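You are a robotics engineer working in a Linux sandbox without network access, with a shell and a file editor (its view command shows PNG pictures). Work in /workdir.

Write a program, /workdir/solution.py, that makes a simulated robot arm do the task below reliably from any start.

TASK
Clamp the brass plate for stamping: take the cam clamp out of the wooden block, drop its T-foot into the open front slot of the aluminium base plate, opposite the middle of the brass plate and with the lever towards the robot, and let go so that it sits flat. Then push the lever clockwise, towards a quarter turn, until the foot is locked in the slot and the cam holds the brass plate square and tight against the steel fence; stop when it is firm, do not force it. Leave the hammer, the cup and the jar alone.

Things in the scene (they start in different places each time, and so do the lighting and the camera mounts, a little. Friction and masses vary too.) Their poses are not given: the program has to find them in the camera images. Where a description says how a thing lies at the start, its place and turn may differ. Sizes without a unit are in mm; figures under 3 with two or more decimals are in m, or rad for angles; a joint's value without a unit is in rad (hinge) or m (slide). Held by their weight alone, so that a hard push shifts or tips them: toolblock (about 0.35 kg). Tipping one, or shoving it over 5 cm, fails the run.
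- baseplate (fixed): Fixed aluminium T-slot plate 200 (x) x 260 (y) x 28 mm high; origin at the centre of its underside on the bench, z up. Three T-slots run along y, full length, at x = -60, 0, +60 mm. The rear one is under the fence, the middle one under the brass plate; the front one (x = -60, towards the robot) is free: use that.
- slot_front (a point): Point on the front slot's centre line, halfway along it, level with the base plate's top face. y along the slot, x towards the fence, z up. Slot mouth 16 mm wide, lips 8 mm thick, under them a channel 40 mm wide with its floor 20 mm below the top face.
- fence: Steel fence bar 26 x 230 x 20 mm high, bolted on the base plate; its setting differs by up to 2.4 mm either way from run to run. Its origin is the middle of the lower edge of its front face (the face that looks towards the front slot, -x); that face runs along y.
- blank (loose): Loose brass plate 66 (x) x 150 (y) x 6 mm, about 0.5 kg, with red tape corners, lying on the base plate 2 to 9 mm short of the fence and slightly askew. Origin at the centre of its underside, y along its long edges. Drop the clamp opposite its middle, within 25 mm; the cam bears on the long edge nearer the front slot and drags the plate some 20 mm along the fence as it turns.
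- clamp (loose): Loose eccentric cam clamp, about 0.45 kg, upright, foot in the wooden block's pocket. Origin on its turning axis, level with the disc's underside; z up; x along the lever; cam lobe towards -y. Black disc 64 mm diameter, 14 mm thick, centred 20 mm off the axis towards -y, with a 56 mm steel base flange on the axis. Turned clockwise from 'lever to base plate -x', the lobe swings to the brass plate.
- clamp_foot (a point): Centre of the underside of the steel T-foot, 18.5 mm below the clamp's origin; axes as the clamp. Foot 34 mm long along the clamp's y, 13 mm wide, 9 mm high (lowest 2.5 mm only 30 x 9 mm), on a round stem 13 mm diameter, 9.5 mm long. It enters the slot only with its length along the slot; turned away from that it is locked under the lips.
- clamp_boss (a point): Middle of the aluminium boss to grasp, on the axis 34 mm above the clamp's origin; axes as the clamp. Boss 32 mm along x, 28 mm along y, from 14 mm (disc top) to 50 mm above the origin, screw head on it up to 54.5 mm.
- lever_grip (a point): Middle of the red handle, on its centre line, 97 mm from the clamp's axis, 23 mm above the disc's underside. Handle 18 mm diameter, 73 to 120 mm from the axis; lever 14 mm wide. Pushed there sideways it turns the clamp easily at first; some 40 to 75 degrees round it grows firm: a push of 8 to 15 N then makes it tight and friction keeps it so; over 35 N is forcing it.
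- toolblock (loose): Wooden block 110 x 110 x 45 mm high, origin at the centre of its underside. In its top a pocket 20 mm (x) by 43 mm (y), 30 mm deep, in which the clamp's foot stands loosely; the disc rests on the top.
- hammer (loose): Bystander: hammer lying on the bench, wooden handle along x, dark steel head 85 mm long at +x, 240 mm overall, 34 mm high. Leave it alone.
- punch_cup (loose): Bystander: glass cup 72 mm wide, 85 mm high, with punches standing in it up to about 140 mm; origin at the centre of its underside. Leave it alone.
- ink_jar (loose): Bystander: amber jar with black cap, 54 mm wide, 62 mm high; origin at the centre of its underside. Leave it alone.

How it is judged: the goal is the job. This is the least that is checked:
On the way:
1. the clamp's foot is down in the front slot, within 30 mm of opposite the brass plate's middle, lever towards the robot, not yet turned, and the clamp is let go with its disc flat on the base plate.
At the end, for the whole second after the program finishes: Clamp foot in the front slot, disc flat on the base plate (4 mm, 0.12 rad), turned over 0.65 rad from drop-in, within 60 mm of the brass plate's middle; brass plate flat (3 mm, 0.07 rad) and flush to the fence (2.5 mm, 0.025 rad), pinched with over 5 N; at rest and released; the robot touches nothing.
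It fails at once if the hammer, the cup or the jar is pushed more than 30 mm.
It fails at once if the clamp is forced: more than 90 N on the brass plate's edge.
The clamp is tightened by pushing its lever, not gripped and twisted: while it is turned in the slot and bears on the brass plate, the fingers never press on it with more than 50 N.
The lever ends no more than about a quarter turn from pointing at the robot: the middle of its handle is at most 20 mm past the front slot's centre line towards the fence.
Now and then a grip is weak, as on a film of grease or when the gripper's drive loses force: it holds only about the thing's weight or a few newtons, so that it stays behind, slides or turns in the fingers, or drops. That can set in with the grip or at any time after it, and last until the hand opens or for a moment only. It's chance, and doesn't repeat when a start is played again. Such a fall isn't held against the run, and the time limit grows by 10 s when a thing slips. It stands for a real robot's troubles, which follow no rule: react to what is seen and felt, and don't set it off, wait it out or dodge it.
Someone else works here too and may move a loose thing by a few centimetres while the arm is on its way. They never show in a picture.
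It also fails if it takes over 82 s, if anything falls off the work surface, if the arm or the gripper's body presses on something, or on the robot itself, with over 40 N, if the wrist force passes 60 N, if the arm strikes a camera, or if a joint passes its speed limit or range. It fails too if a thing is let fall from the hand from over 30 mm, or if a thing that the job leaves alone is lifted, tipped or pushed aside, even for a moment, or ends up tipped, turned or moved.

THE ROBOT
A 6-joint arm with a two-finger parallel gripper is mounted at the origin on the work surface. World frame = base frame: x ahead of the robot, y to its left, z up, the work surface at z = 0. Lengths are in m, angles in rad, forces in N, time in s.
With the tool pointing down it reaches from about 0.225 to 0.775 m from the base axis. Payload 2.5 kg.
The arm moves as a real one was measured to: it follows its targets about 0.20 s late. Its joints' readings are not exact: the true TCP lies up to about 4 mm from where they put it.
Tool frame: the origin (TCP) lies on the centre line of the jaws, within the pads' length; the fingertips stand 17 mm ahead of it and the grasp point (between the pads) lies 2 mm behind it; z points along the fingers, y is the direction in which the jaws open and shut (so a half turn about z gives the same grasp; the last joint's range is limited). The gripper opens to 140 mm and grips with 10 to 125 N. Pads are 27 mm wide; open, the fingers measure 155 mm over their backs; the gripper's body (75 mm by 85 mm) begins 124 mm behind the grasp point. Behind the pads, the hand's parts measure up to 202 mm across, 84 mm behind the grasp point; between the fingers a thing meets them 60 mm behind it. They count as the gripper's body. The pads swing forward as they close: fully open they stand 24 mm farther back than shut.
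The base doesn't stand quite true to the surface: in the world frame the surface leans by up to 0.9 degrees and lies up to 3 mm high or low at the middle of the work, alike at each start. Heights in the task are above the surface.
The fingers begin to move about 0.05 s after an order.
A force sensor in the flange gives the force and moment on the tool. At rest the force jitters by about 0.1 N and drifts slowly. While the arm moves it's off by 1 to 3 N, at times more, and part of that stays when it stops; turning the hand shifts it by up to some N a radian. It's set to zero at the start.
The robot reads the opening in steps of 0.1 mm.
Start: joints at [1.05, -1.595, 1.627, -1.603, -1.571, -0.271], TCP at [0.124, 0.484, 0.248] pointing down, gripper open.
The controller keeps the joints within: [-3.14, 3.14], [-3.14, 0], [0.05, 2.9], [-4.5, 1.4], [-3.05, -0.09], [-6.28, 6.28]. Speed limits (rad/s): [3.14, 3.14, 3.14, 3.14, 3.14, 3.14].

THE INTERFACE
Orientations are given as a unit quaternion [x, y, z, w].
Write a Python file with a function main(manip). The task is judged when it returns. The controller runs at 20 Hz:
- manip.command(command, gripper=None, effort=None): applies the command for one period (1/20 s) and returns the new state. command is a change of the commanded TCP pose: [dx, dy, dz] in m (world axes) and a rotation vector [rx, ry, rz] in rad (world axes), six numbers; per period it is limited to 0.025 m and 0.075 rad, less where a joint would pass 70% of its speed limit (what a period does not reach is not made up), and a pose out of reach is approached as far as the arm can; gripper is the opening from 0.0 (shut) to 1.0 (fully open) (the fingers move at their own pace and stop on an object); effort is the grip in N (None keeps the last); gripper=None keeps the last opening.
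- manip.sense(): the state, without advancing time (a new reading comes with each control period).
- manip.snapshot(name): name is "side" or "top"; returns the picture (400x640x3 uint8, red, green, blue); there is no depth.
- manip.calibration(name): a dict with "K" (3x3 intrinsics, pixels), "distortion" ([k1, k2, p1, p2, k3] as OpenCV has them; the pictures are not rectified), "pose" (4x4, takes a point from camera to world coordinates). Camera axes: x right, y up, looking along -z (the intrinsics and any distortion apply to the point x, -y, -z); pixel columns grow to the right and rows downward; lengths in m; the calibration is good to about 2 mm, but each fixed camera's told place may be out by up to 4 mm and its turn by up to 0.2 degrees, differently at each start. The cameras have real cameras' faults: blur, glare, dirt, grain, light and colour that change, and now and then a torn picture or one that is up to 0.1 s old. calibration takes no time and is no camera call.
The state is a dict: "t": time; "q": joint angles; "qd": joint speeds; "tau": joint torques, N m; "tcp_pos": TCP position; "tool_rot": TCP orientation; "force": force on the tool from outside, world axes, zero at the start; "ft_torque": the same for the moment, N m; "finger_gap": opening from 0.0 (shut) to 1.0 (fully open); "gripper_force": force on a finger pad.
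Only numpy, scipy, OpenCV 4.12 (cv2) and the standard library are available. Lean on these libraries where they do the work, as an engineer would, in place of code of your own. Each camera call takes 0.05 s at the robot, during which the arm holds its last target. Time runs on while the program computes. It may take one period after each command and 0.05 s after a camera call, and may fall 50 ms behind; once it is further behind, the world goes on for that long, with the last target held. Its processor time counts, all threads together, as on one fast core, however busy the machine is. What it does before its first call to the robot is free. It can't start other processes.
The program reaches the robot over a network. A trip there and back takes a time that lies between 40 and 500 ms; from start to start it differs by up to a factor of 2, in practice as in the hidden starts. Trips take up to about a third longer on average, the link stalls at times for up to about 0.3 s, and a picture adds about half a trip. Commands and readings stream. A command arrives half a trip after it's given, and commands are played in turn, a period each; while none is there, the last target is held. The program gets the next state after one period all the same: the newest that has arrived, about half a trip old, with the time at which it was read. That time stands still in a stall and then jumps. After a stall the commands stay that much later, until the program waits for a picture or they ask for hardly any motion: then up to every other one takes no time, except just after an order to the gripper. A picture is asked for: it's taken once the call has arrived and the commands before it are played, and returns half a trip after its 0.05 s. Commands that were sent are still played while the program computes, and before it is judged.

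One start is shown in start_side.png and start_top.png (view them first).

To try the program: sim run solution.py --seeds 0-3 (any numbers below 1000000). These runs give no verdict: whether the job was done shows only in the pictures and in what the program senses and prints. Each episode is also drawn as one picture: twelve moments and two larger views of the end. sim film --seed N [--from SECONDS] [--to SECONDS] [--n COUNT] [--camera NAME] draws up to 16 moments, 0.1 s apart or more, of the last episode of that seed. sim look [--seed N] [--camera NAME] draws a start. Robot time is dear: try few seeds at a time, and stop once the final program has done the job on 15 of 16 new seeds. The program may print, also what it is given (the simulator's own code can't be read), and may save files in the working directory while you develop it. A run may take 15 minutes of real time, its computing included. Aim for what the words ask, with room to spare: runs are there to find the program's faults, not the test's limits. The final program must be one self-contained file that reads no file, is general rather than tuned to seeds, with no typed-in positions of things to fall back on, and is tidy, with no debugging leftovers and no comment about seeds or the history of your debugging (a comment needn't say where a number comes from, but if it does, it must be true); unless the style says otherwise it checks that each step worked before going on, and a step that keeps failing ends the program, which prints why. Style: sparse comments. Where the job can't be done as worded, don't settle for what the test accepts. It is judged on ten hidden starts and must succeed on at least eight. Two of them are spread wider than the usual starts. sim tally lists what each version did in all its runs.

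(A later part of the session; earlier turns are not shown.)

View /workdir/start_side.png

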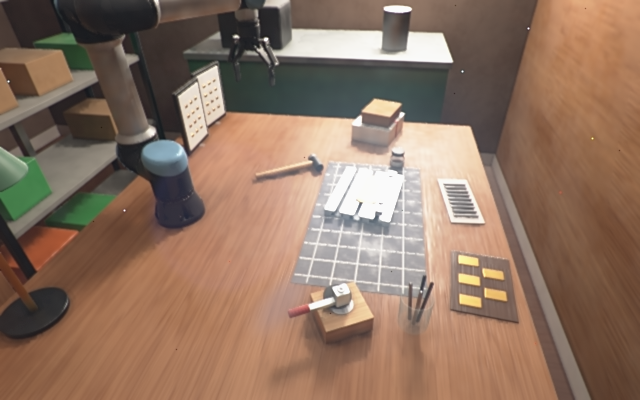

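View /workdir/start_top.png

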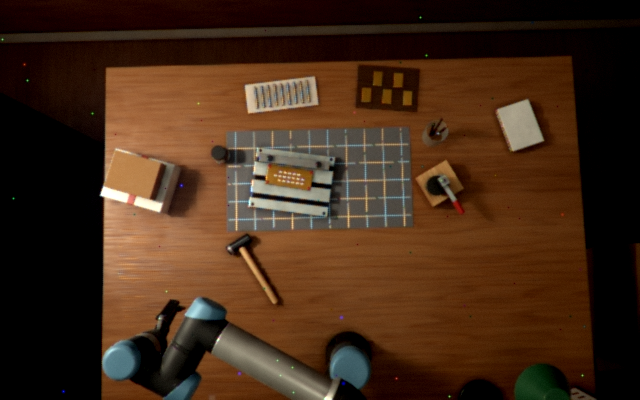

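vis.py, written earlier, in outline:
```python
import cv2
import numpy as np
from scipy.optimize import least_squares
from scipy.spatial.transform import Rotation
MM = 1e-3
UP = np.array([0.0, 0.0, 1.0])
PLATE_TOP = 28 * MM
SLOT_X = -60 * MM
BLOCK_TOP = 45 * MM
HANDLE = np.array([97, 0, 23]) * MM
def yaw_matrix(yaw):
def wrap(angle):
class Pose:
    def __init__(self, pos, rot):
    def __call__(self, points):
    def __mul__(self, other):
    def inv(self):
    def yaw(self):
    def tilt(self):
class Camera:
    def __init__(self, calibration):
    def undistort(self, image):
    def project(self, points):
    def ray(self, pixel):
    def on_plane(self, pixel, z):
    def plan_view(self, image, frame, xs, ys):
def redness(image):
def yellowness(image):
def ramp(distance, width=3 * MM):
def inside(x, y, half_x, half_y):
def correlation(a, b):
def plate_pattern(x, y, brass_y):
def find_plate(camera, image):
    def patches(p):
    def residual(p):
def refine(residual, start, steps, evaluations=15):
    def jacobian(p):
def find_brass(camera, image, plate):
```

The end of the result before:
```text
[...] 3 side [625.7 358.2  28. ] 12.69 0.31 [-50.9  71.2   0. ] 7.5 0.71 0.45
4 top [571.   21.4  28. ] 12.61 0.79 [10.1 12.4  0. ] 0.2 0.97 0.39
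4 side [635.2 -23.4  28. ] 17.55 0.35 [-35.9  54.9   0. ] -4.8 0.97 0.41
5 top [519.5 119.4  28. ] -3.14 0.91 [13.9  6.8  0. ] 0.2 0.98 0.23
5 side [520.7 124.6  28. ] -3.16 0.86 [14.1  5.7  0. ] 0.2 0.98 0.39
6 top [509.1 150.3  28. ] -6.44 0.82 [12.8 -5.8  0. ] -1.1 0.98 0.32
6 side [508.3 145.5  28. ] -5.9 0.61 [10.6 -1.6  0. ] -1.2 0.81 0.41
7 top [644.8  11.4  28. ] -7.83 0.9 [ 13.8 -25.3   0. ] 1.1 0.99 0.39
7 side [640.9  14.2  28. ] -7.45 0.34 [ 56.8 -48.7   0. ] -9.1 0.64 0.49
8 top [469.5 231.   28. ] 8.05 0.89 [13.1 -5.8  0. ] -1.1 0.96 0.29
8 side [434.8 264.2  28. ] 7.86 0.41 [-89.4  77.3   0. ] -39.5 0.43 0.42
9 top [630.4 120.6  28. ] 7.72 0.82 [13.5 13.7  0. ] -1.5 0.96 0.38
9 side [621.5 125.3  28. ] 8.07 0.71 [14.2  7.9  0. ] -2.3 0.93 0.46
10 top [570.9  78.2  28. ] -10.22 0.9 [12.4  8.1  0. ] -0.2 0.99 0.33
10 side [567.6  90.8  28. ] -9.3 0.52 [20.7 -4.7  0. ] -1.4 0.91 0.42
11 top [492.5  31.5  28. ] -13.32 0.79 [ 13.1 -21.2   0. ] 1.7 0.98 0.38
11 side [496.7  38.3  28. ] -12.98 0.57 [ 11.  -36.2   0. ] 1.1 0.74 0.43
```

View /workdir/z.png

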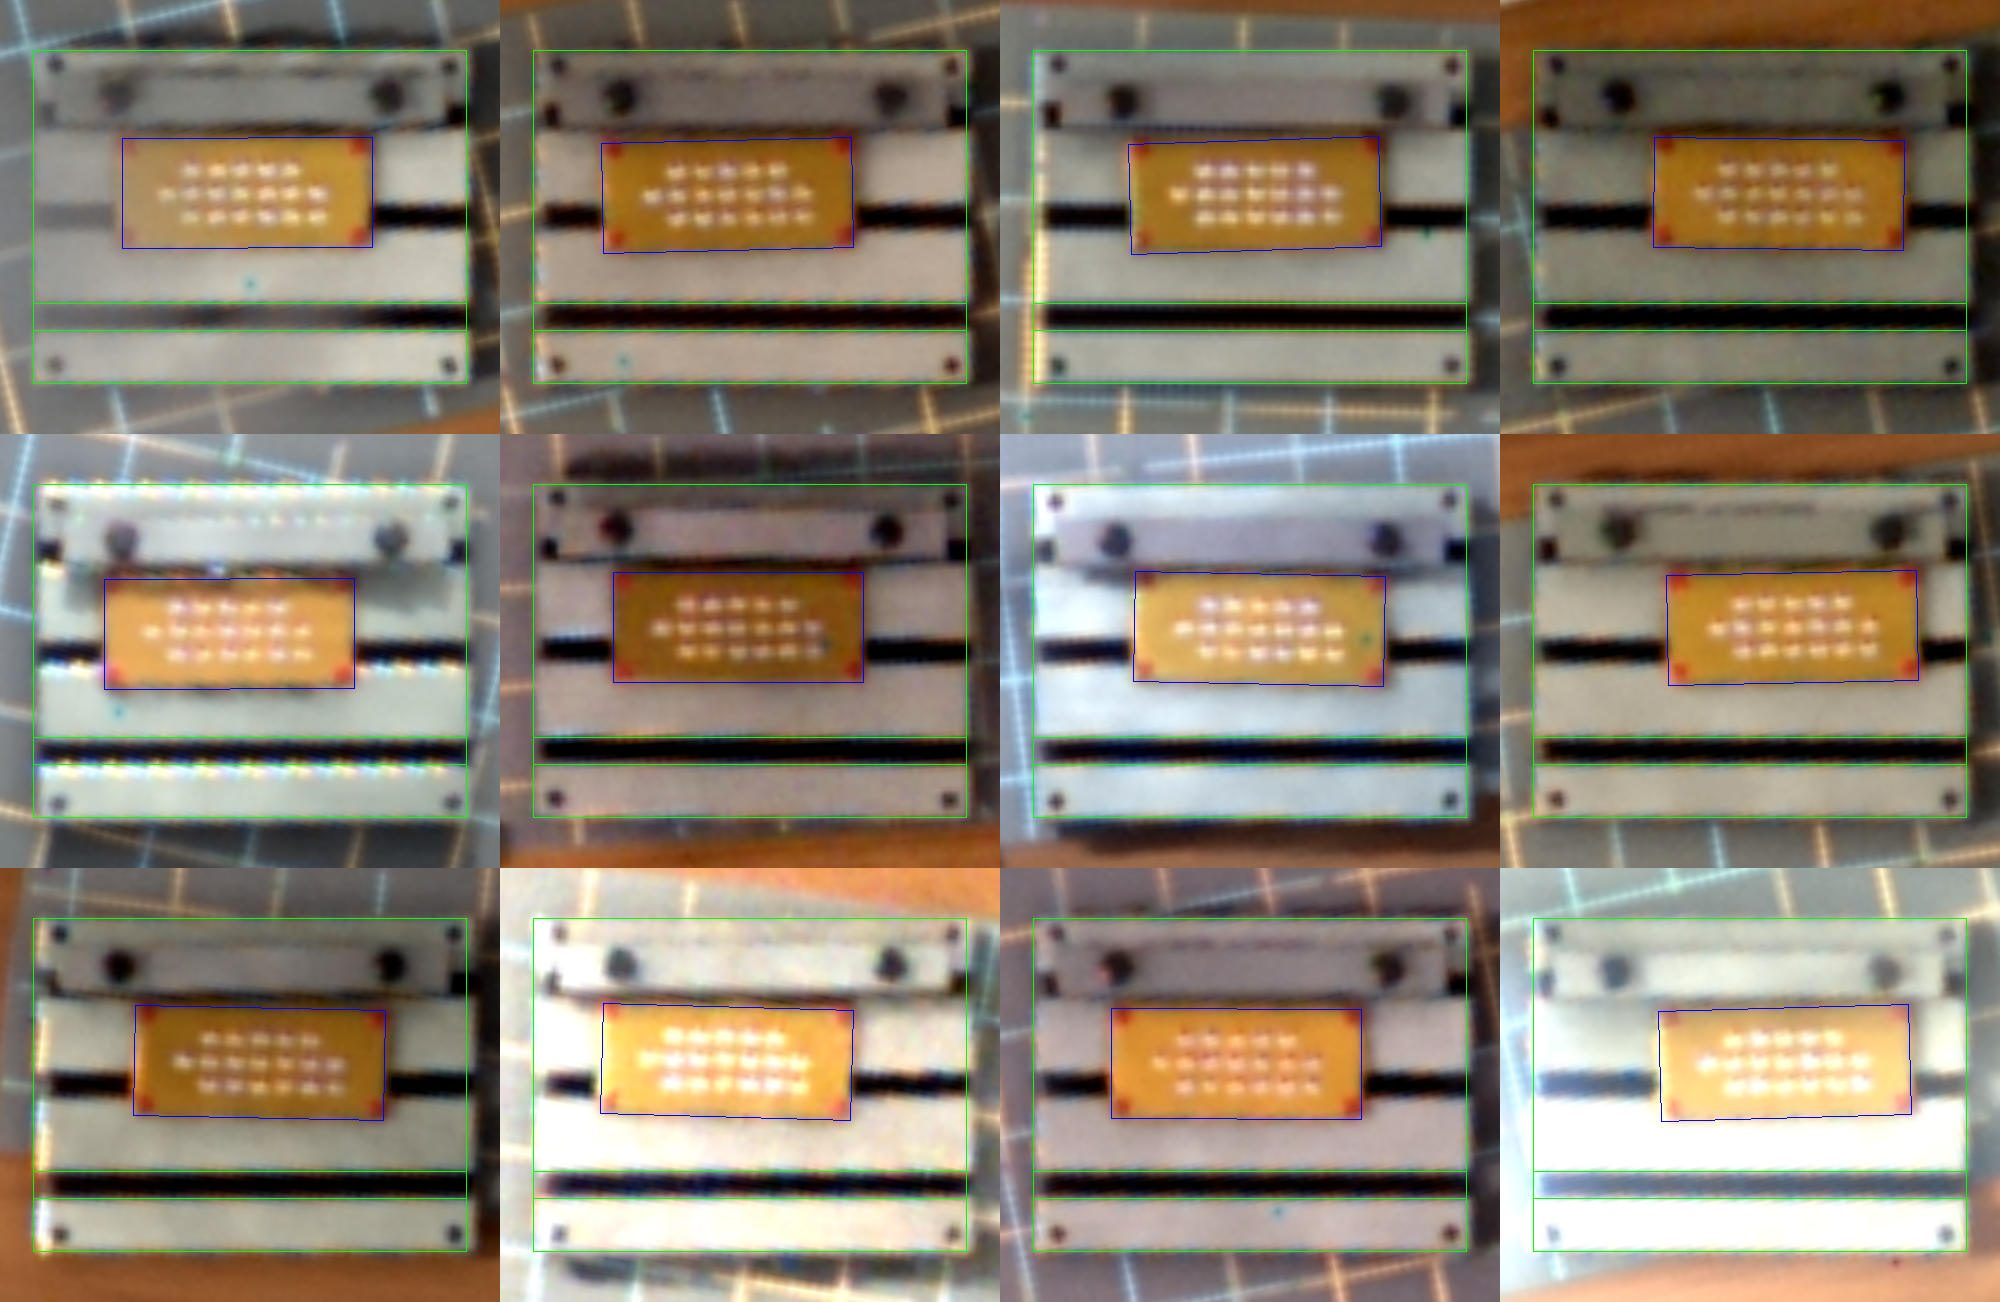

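```bash
cd /workdir; cat >> vis.py <<'E'


def box(x0, x1, half_y, z0, z1):
    return np.array([[x, y, z] for x in (x0, x1) for y in (-half_y, half_y) for z in (z0, z1)]) * MM


RING = np.array([[np.cos(a), np.sin(a)] for a in np.linspace(0, 2 * np.pi, 20, endpoint=False)])
CLAMP_PARTS = {
    "flange": np.array([[28 * c, 28 * s, z] for c, s in RING for z in (0, 3)]) * MM,
    "disc": np.array([[32 * c, 32 * s - 20, z] for c, s in RING for z in (1, 14)]) * MM,
    "lever": box(16, 73, 7, 18, 28),
    "handle": np.array([[x, 9 * c, 23 + 9 * s] for c, s in RING[::2] for x in (73, 120)]) * MM,
    "boss": box(-16, 16, 14, 14, 50),
    "boss top": box(-16, 16, 14, 50, 50),
}


class ClampView:
    """One camera's picture round a guessed clamp pose, to be compared with drawings of the clamp."""
    ZOOM = 3

    def __init__(self, camera, image, pose):
        self.camera = camera
        outline = camera.project(pose(np.vstack(list(CLAMP_PARTS.values()))))
        self.low = np.clip(outline.min(0).astype(int) - 9, 0, [630, 390])
        high = np.clip(outline.max(0).astype(int) + 10, self.low + 10, [640, 400])
        self.seen = image[self.low[1]:high[1], self.low[0]:high[0]]
        self.size = self.seen.shape[1::-1]
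        eye = pose.inv()(camera.pose.pos)
        order = ["handle", "lever", "boss"] if eye[0] < 0 else ["boss", "lever", "handle"]
        self.order = ["flange", "disc"] + order + ["boss top"] if eye[2] > 0 else order + ["disc", "flange"]

        blank = np.zeros((self.size[1] * self.ZOOM, self.size[0] * self.ZOOM), np.uint8)
        labels = self.paint(blank, pose, {name: k + 1 for k, name in enumerate(self.order)})
        self.colours = {}
        for k, name in enumerate(self.order):
            weight = self.shrink((labels == k + 1).astype(np.float32)) ** 3 + 1e-9
            self.colours[name] = np.tensordot(weight, self.seen, 2) / weight.sum()
        mask = cv2.dilate((self.shrink(np.float32(labels > 0)) > 0.5).astype(np.uint8), np.ones((5, 5), np.uint8))
        ground = cv2.inpaint(self.seen.astype(np.uint8), mask, 2, cv2.INPAINT_NS)
        self.ground = cv2.resize(ground, None, fx=self.ZOOM, fy=self.ZOOM)
        self.scale = np.percentile(self.seen.max(2), 75) + 10
        self.red = float(redness(self.colours["handle"].reshape(1, 1, 3))[0, 0])
        self.dark = 1 - self.colours["disc"].max() / self.scale

    def paint(self, canvas, pose, colours):
        for name in self.order:
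            uv = (self.camera.project(pose(CLAMP_PARTS[name])) - self.low + 0.5) * self.ZOOM - 0.5
            hull = cv2.convexHull(np.round(uv * 16).astype(np.int32))
            cv2.fillConvexPoly(canvas, hull, np.asarray(colours[name], float).tolist(), cv2.LINE_8, 4)
        return canvas

    def shrink(self, canvas):
        return cv2.GaussianBlur(cv2.resize(canvas, self.size, interpolation=cv2.INTER_AREA).astype(np.float32),
                                (0, 0), 0.7)

    def difference(self, canvas):
        error = (self.shrink(canvas) - self.seen) / self.scale
        error += error - error.mean(2, keepdims=True)
        return (error / (1 + (error / 0.3) ** 2) ** 0.25).ravel()

    def residual(self, pose):
        return self.difference(self.paint(self.ground.copy(), pose, self.colours))

    def gain(self, pose):
        return float((self.difference(self.ground) ** 2).sum() - (self.residual(pose) ** 2).sum())


def fit_clamp(shots, pose, free=(0, 1, 5), rounds=3):
    """Refine a clamp pose; free picks among x, y, z and the turns about them."""
    free = list(free)
    pivot = np.array([35, -5, 20]) * MM

    def moved(values):
        change = np.zeros(6)
        change[free] = values
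        rot = Rotation.from_rotvec(change[3:]).as_matrix() @ pose.rot
        return Pose(pose(pivot) + change[:3] - rot @ pivot, rot)

    steps = np.array([2 * MM] * 3 + [0.05] * 3)[free]
    for _ in range(rounds):
        views = [ClampView(camera, image, pose) for camera, image in shots]
        pose = moved(refine(lambda v: np.concatenate([view.residual(moved(v)) for view in views]),
                            0 * steps, steps, 4))
    return pose


def red_spots(camera, image, count=6):
    """Pixel centres of the reddest handle-sized patches."""
    red = redness(cv2.GaussianBlur(image, (0, 0), 1.0))
    red = cv2.morphologyEx(red, cv2.MORPH_TOPHAT, np.ones((19, 19), np.uint8))
    smooth = cv2.GaussianBlur(red, (0, 0), 2.5)
    spots = []
    for _ in range(count):
        _, peak, _, (u, v) = cv2.minMaxLoc(smooth)
        spots.append((np.array([u, v], float), peak))
        cv2.circle(smooth, (u, v), 14, 0, -1)
    return spots
E
cat > t2.py <<'E'
from vis import *
import pickle,time
o=[]
for k in range(12):
    d=pickle.load(open(f'data/c{k}.pkl','rb'))
    for n in('top','side'):
        c=Camera(d['cal'][n]); im=c.undistort(np.median(d[n][:3],0).astype(np.float32))
        im=cv2.GaussianBlur(im,(0,0),1)
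        r=redness(im)
        r2 = cv2.morphologyEx(np.maximum(r,-0.1), cv2.MORPH_TOPHAT, np.ones((19, 19), np.uint8))
        if k in(0,1,5,6,10,11):o.append(np.clip(r2*500,0,255).astype(np.uint8))
cv2.imwrite('z.png',np.vstack([np.hstack(o[i:i+3]) for i in(0,3,6,9)]))
E
python3 t2.py
```

View /workdir/z.png

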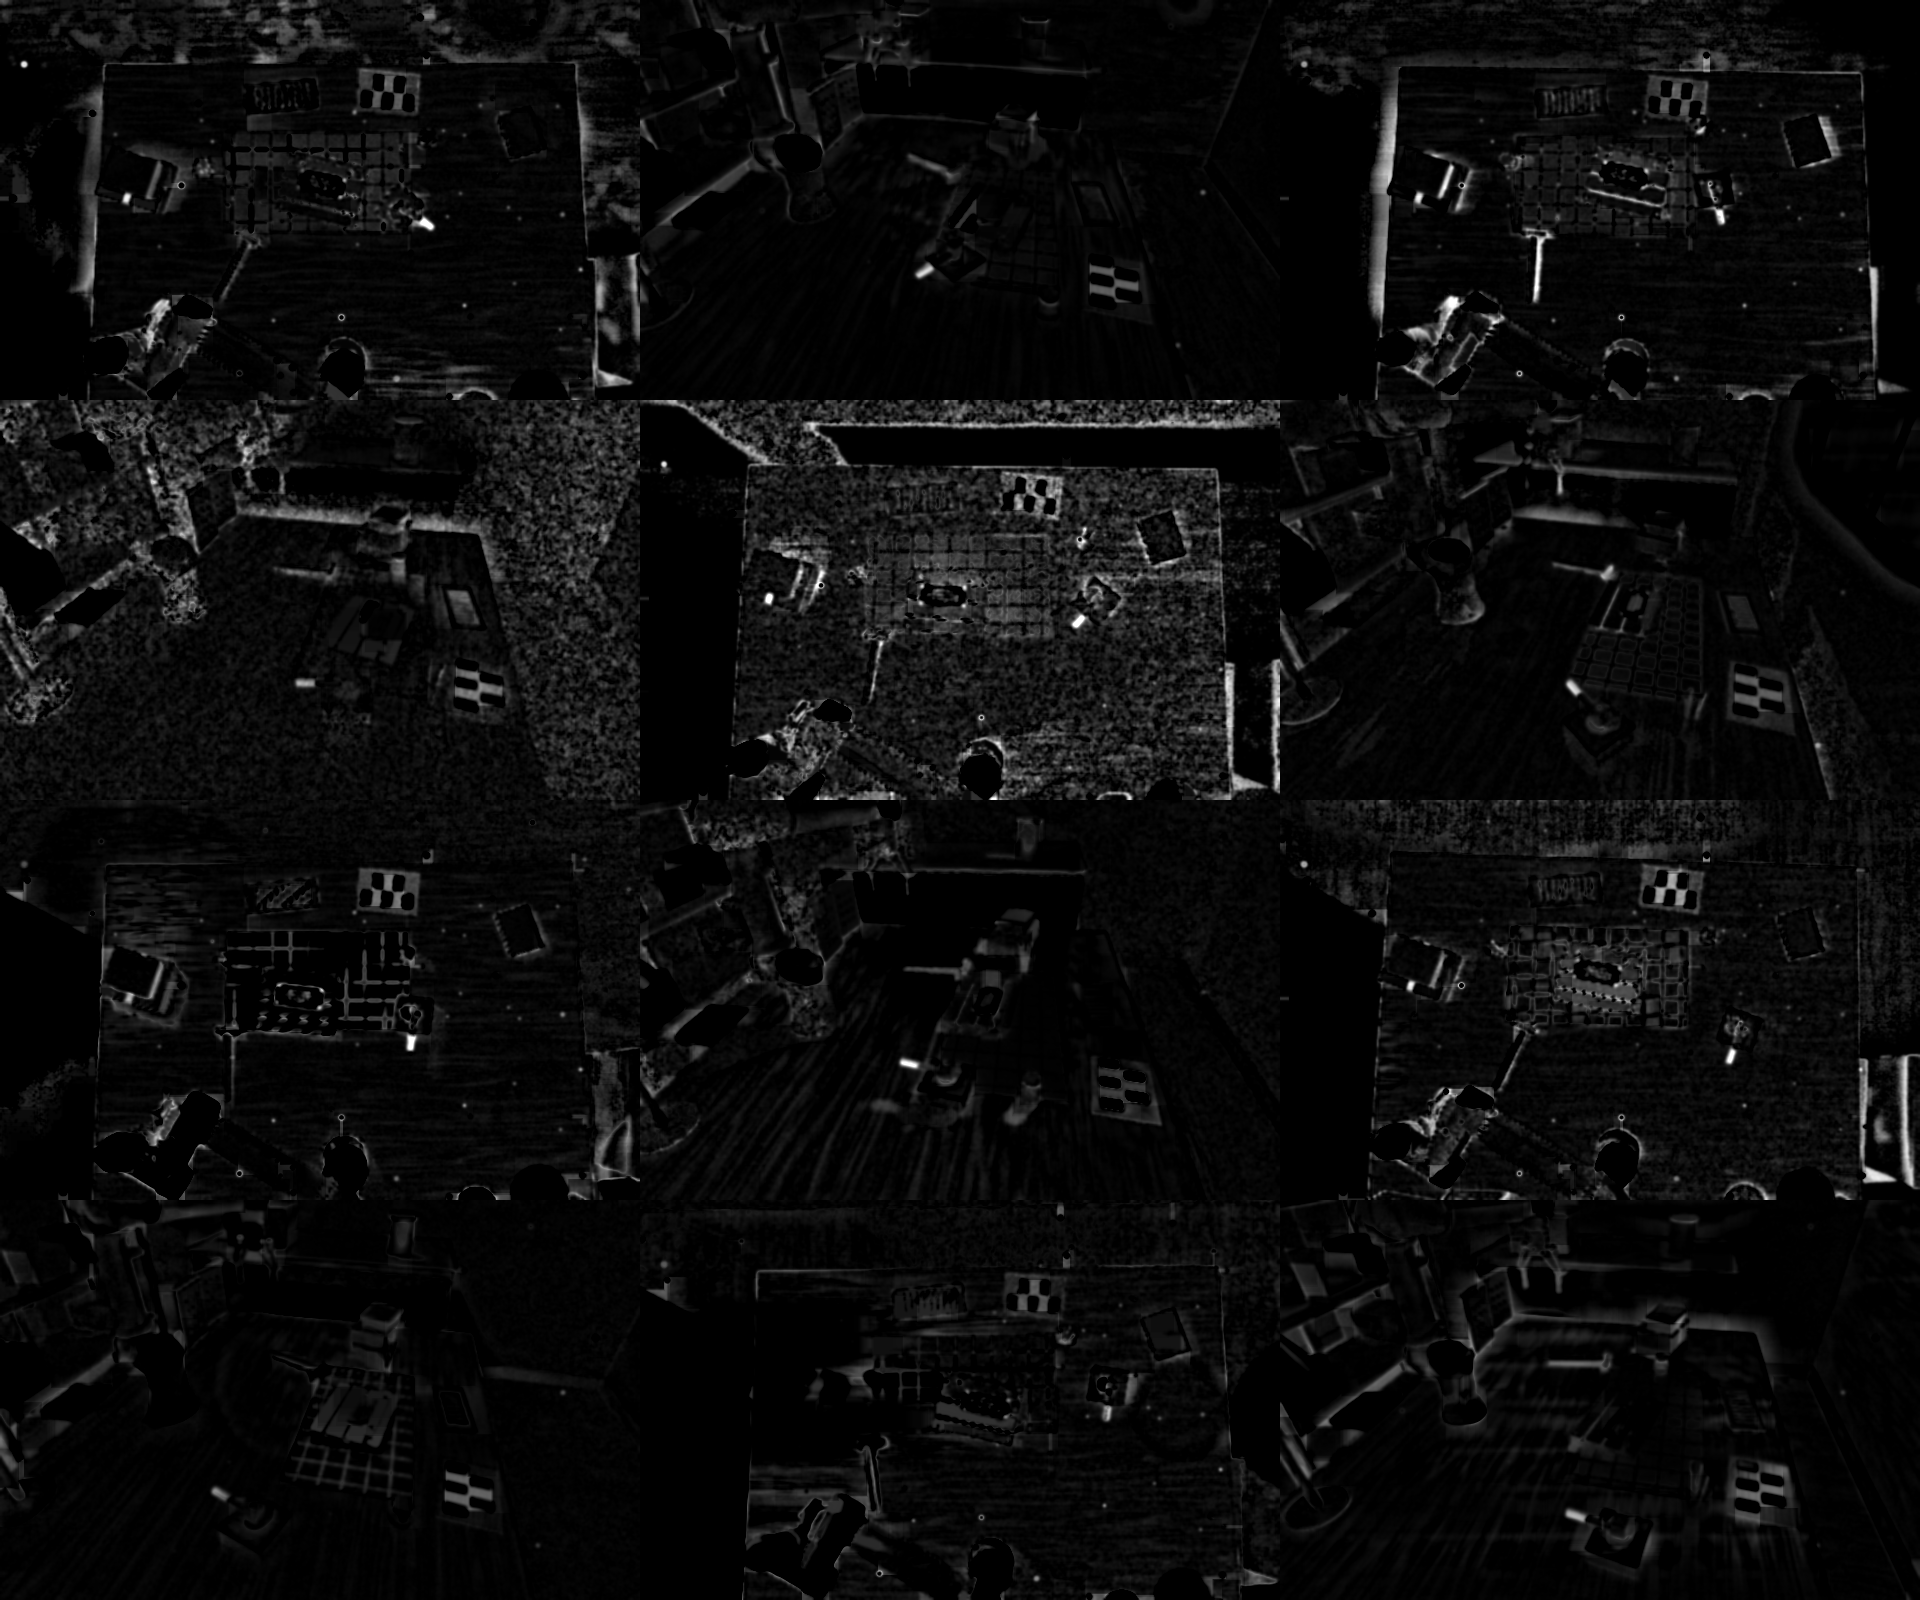

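```bash
cd /workdir; python3 - <<'E'
s=open('vis.py').read()
s=s[:s.index('def red_spots')]
s+='''def cues(image):
    """Maps of how red, how black and how grey each pixel is, against its surroundings."""
    image = cv2.GaussianBlur(cv2.medianBlur(image, 3), (0, 0), 0.7)
    r, g, b = cv2.split(image)
    value = np.maximum(np.maximum(r, g), b)
    around = cv2.blur(value, (51, 51)) + 20
    red = np.maximum((r - g - 1.3 * np.abs(g - b)) / np.maximum(around, r), -0.05)
    red = cv2.morphologyEx(red, cv2.MORPH_TOPHAT, np.ones((19, 19), np.uint8))
    grey = np.clip(1 - 2 * np.abs(r - b) / (value + 20), 0, 1)
    return cv2.merge([np.minimum(red, 0.4), np.clip(1 - value / around, 0, 0.6), grey])


def sample(camera, maps, points):
    uv = camera.project(points).astype(np.float32)
    return cv2.remap(maps, uv.reshape(-1, *uv.shape[-2:]), None, cv2.INTER_LINEAR).reshape(*uv.shape[:-1], -1)


def handle_candidates(cue_maps, heights, count=3):
    """Places that look red from both cameras."""
    grid = np.stack(np.meshgrid(heights, np.arange(0.1, 0.85, 0.005), np.arange(-0.7, 0.6, 0.005), indexing="ij"), -1)
    grid = grid[..., [1, 2, 0]]
    votes = np.prod([sample(camera, cv2.GaussianBlur(maps[..., 0], (0, 0), 2.5), grid)[..., 0]
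                     for camera, maps in cue_maps], 0)
    places = []
    for _ in range(count):
        places.append(grid[np.unravel_index(votes.argmax(), votes.shape)])
        votes[:, np.linalg.norm(grid[0, ..., :2] - places[-1][:2], axis=-1) < 0.04] = 0
    return places


PROBES = np.array(
    [[x, 0, 23, 5 / 4, 0, 0] for x in (80, 91, 103, 114)]
    + [[x, y, 23, -2 / 4, 0, 0] for x, y in ((55, 0), (138, 0), (97, 24), (97, -24))]
    + [[x, y, 14, 0, 1.5 / 5, 0.5 / 5] for x, y in ((0, -42), (-16, -36), (16, -36), (0, -30), (-23, -24))]
    + [[x, 0, z, 0, -0.5 / 4, 1 / 4] for x, z in ((35, 26), (50, 26), (65, 26), (0, 50))])


def cue_score(cue_maps, positions, rotations):
    points = positions[:, None] + PROBES[:, :3] * MM @ rotations.transpose(0, 2, 1)
    return sum((sample(camera, maps, points) * PROBES[:, 3:]).sum((1, 2)) for camera, maps in cue_maps) / len(cue_maps)


def find_upright_clamp(shots, height):
    cue_maps = [(camera, cues(image)) for camera, image in shots]
    turns = np.array([yaw_matrix(a) for a in np.radians(np.arange(0, 360, 5))])
    nudges = np.array([[x, y, 0] for x in (-5, 0, 5) for y in (-5, 0, 5)]) * MM
    places = np.vstack([p + nudges for p in handle_candidates(cue_maps, [height + HANDLE[2]])])
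    rotations = np.tile(turns, (len(places), 1, 1))
    positions = np.repeat(places, len(turns), 0) - rotations @ HANDLE
    scores = cue_score(cue_maps, positions, rotations)
    k = scores.argmax()
    return Pose(positions[k], rotations[k]), scores[k], scores.reshape(3,-1).max(1)
'''
open('vis.py','w').write(s)
E
cat > dbg.py <<'E'
import numpy as np,cv2
def overlay(M,c,im,P,size=100,Z=4):
    u,v=c.project(P([0.04,0,0.02])).astype(int)
    M_=np.float32([[Z,0,(size/2-u)*Z],[0,Z,(size/2-v)*Z]])
    o=cv2.warpAffine(im.astype(np.uint8)[...,::-1].copy(),M_,(size*Z,size*Z),flags=cv2.INTER_CUBIC)
    for n,p in M.CLAMP_PARTS.items():
        uv=(c.project(P(p))+[size/2-u,size/2-v])*Z
        cv2.polylines(o,[cv2.convexHull(uv.astype(np.int32))],True,(0,255,0))
    return o
def grid(o,n):
    while len(o)%n:o.append(0*o[0])
    return np.vstack([np.hstack(o[i:i+n]) for i in range(0,len(o),n)])
E
cat > t2.py <<'E'
from vis import *
import vis,dbg
import pickle,time
o=[]
for k in range(12):
    d=pickle.load(open(f'data/c{k}.pkl','rb'))
    shots=[]
    for n in('top','side'):
        c=Camera(d['cal'][n]); shots.append((c,c.undistort(np.median(d[n][:3],0).astype(np.float32))))
    t=time.process_time()
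    P,s,al=find_upright_clamp(shots,BLOCK_TOP);t1=time.process_time()-t
    print(k,np.round(P.pos*1e3,1),round(np.degrees(P.yaw),1),np.round(al,2),round(t1,2))
    for sh in shots:
        t=time.process_time()
        Q=fit_clamp([sh],P);t=time.process_time()-t; v=ClampView(*sh,Q)
        print('    ',np.round(Q.pos*1e3,1),round(np.degrees(Q.yaw),1),np.round([v.red,v.dark,v.gain(Q),t],2))
        o.append(dbg.overlay(vis,*sh,Q,80))
cv2.imwrite('z.png',dbg.grid(o,6))
E
OMP_NUM_THREADS=1 OPENBLAS_NUM_THREADS=1 python3 t2.py
```

View /workdir/z.png

```text
0 [ 497.4 -190.7   45. ] -130.0 [3.67 1.04 1.24] 0.12
     [ 492.8 -188.2   45. ] -126.5 [6.0000e-01 7.6000e-01 2.1168e+02 6.0000e-02]
     [ 485.9 -186.5   45. ] -125.9 [3.3000e-01 2.3000e-01 1.1167e+02 7.0000e-02]
1 [ 560.5 -278.2   45. ] -170.0 [3.22 1.29 1.6 ] 0.04
     [ 561.3 -280.5   45. ] -169.9 [4.7000e-01 7.6000e-01 2.0951e+02 5.0000e-02]
     [ 564.4 -281.    45. ] -170.3 [2.800e-01 2.900e-01 9.946e+01 6.000e-02]
2 [ 462. -365.   45.] 180.0 [3.44 1.14 1.15] 0.05
     [ 461.  -364.6   45. ] -178.4 [4.0000e-01 7.9000e-01 2.2095e+02 7.0000e-02]
     [ 462.3 -361.2   45. ] -176.9 [3.9000e-01 5.2000e-01 1.9632e+02 9.0000e-02]
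3 [ 456.6 -308.5   45. ] 175.0 [3.57 1.69 1.7 ] 0.04
     [ 456.8 -302.3   45. ] 178.8 [5.300e-01 9.200e-01 2.152e+02 6.000e-02]
     [ 454.6 -299.7   45. ] -178.4 [3.8000e-01 5.9000e-01 1.4526e+02 7.0000e-02]
4 [ 523.7 -405.1   45. ] 165.0 [3.63 1.42 1.26] 0.08
     [ 518.4 -397.6   45. ] 164.0 [5.9000e-01 7.7000e-01 2.2005e+02 5.0000e-02]
     [ 523.2 -408.9   45. ] 164.9 [3.9000e-01 5.5000e-01 1.9967e+02 7.0000e-02]
5 [ 523.6 -373.6   45. ] 135.0 [3.7  1.11 1.17] 0.03
     [ 525. -375.   45.] 137.6 [6.4000e-01 9.4000e-01 1.4613e+02 4.0000e-02]
     [ 526.6 -370.4   45. ] 137.4 [4.0000e-01 7.2000e-01 1.9292e+02 6.0000e-02]
6 [ 456.6 -223.5   45. ] 175.0 [3.85 1.62 1.4 ] 0.05
     [ 457.2 -228.8   45. ] 170.1 [5.8000e-01 7.3000e-01 2.0313e+02 4.0000e-02]
     [ 456.4 -225.7   45. ] 173.0 [3.6000e-01 5.0000e-01 1.1835e+02 4.0000e-02]
7 [ 457. -230.   45.] 180.0 [3.41 1.66 1.54] 0.04
     [ 459.1 -234.5   45. ] 178.4 [4.4000e-01 7.7000e-01 2.1982e+02 5.0000e-02]
     [ 457.1 -230.8   45. ] -179.1 [ 0.25  0.24 43.17  0.05]
8 [ 447. -265.   45.] 180.0 [3.36 1.99 1.57] 0.04
     [ 447.1 -267.2   45. ] 176.4 [5.3000e-01 8.6000e-01 2.3391e+02 5.0000e-02]
     [ 446.8 -267.8   45. ] 178.6 [3.100e-01 3.700e-01 7.904e+01 5.000e-02]
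9 [ 365.6 -384.5   45. ] 125.0 [3.69 1.78 1.78] 0.04
     [ 371.3 -380.2   45. ] 126.4 [5.0000e-01 7.3000e-01 1.4647e+02 5.0000e-02]
     [ 366.5 -381.8   45. ] 127.6 [3.9000e-01 6.3000e-01 1.7171e+02 6.0000e-02]
10 [ 407.9 -391.    45. ] 155.0 [3.22 1.47 2.1 ] 0.04
     [ 409.1 -389.7   45. ] 158.5 [5.9000e-01 8.2000e-01 1.8515e+02 5.0000e-02]
     [ 410.1 -385.4   45. ] 160.2 [ 0.28  0.38 52.26  0.06]
11 [ 561.6 -393.5   45. ] 175.0 [3.38 1.42 1.69] 0.04
     [ 558.6 -397.    45. ] 169.1 [3.1000e-01 6.6000e-01 1.2886e+02 5.0000e-02]
     [ 564.1 -395.7   45. ] 170.9 [3.6000e-01 4.0000e-01 1.5305e+02 5.0000e-02]
```

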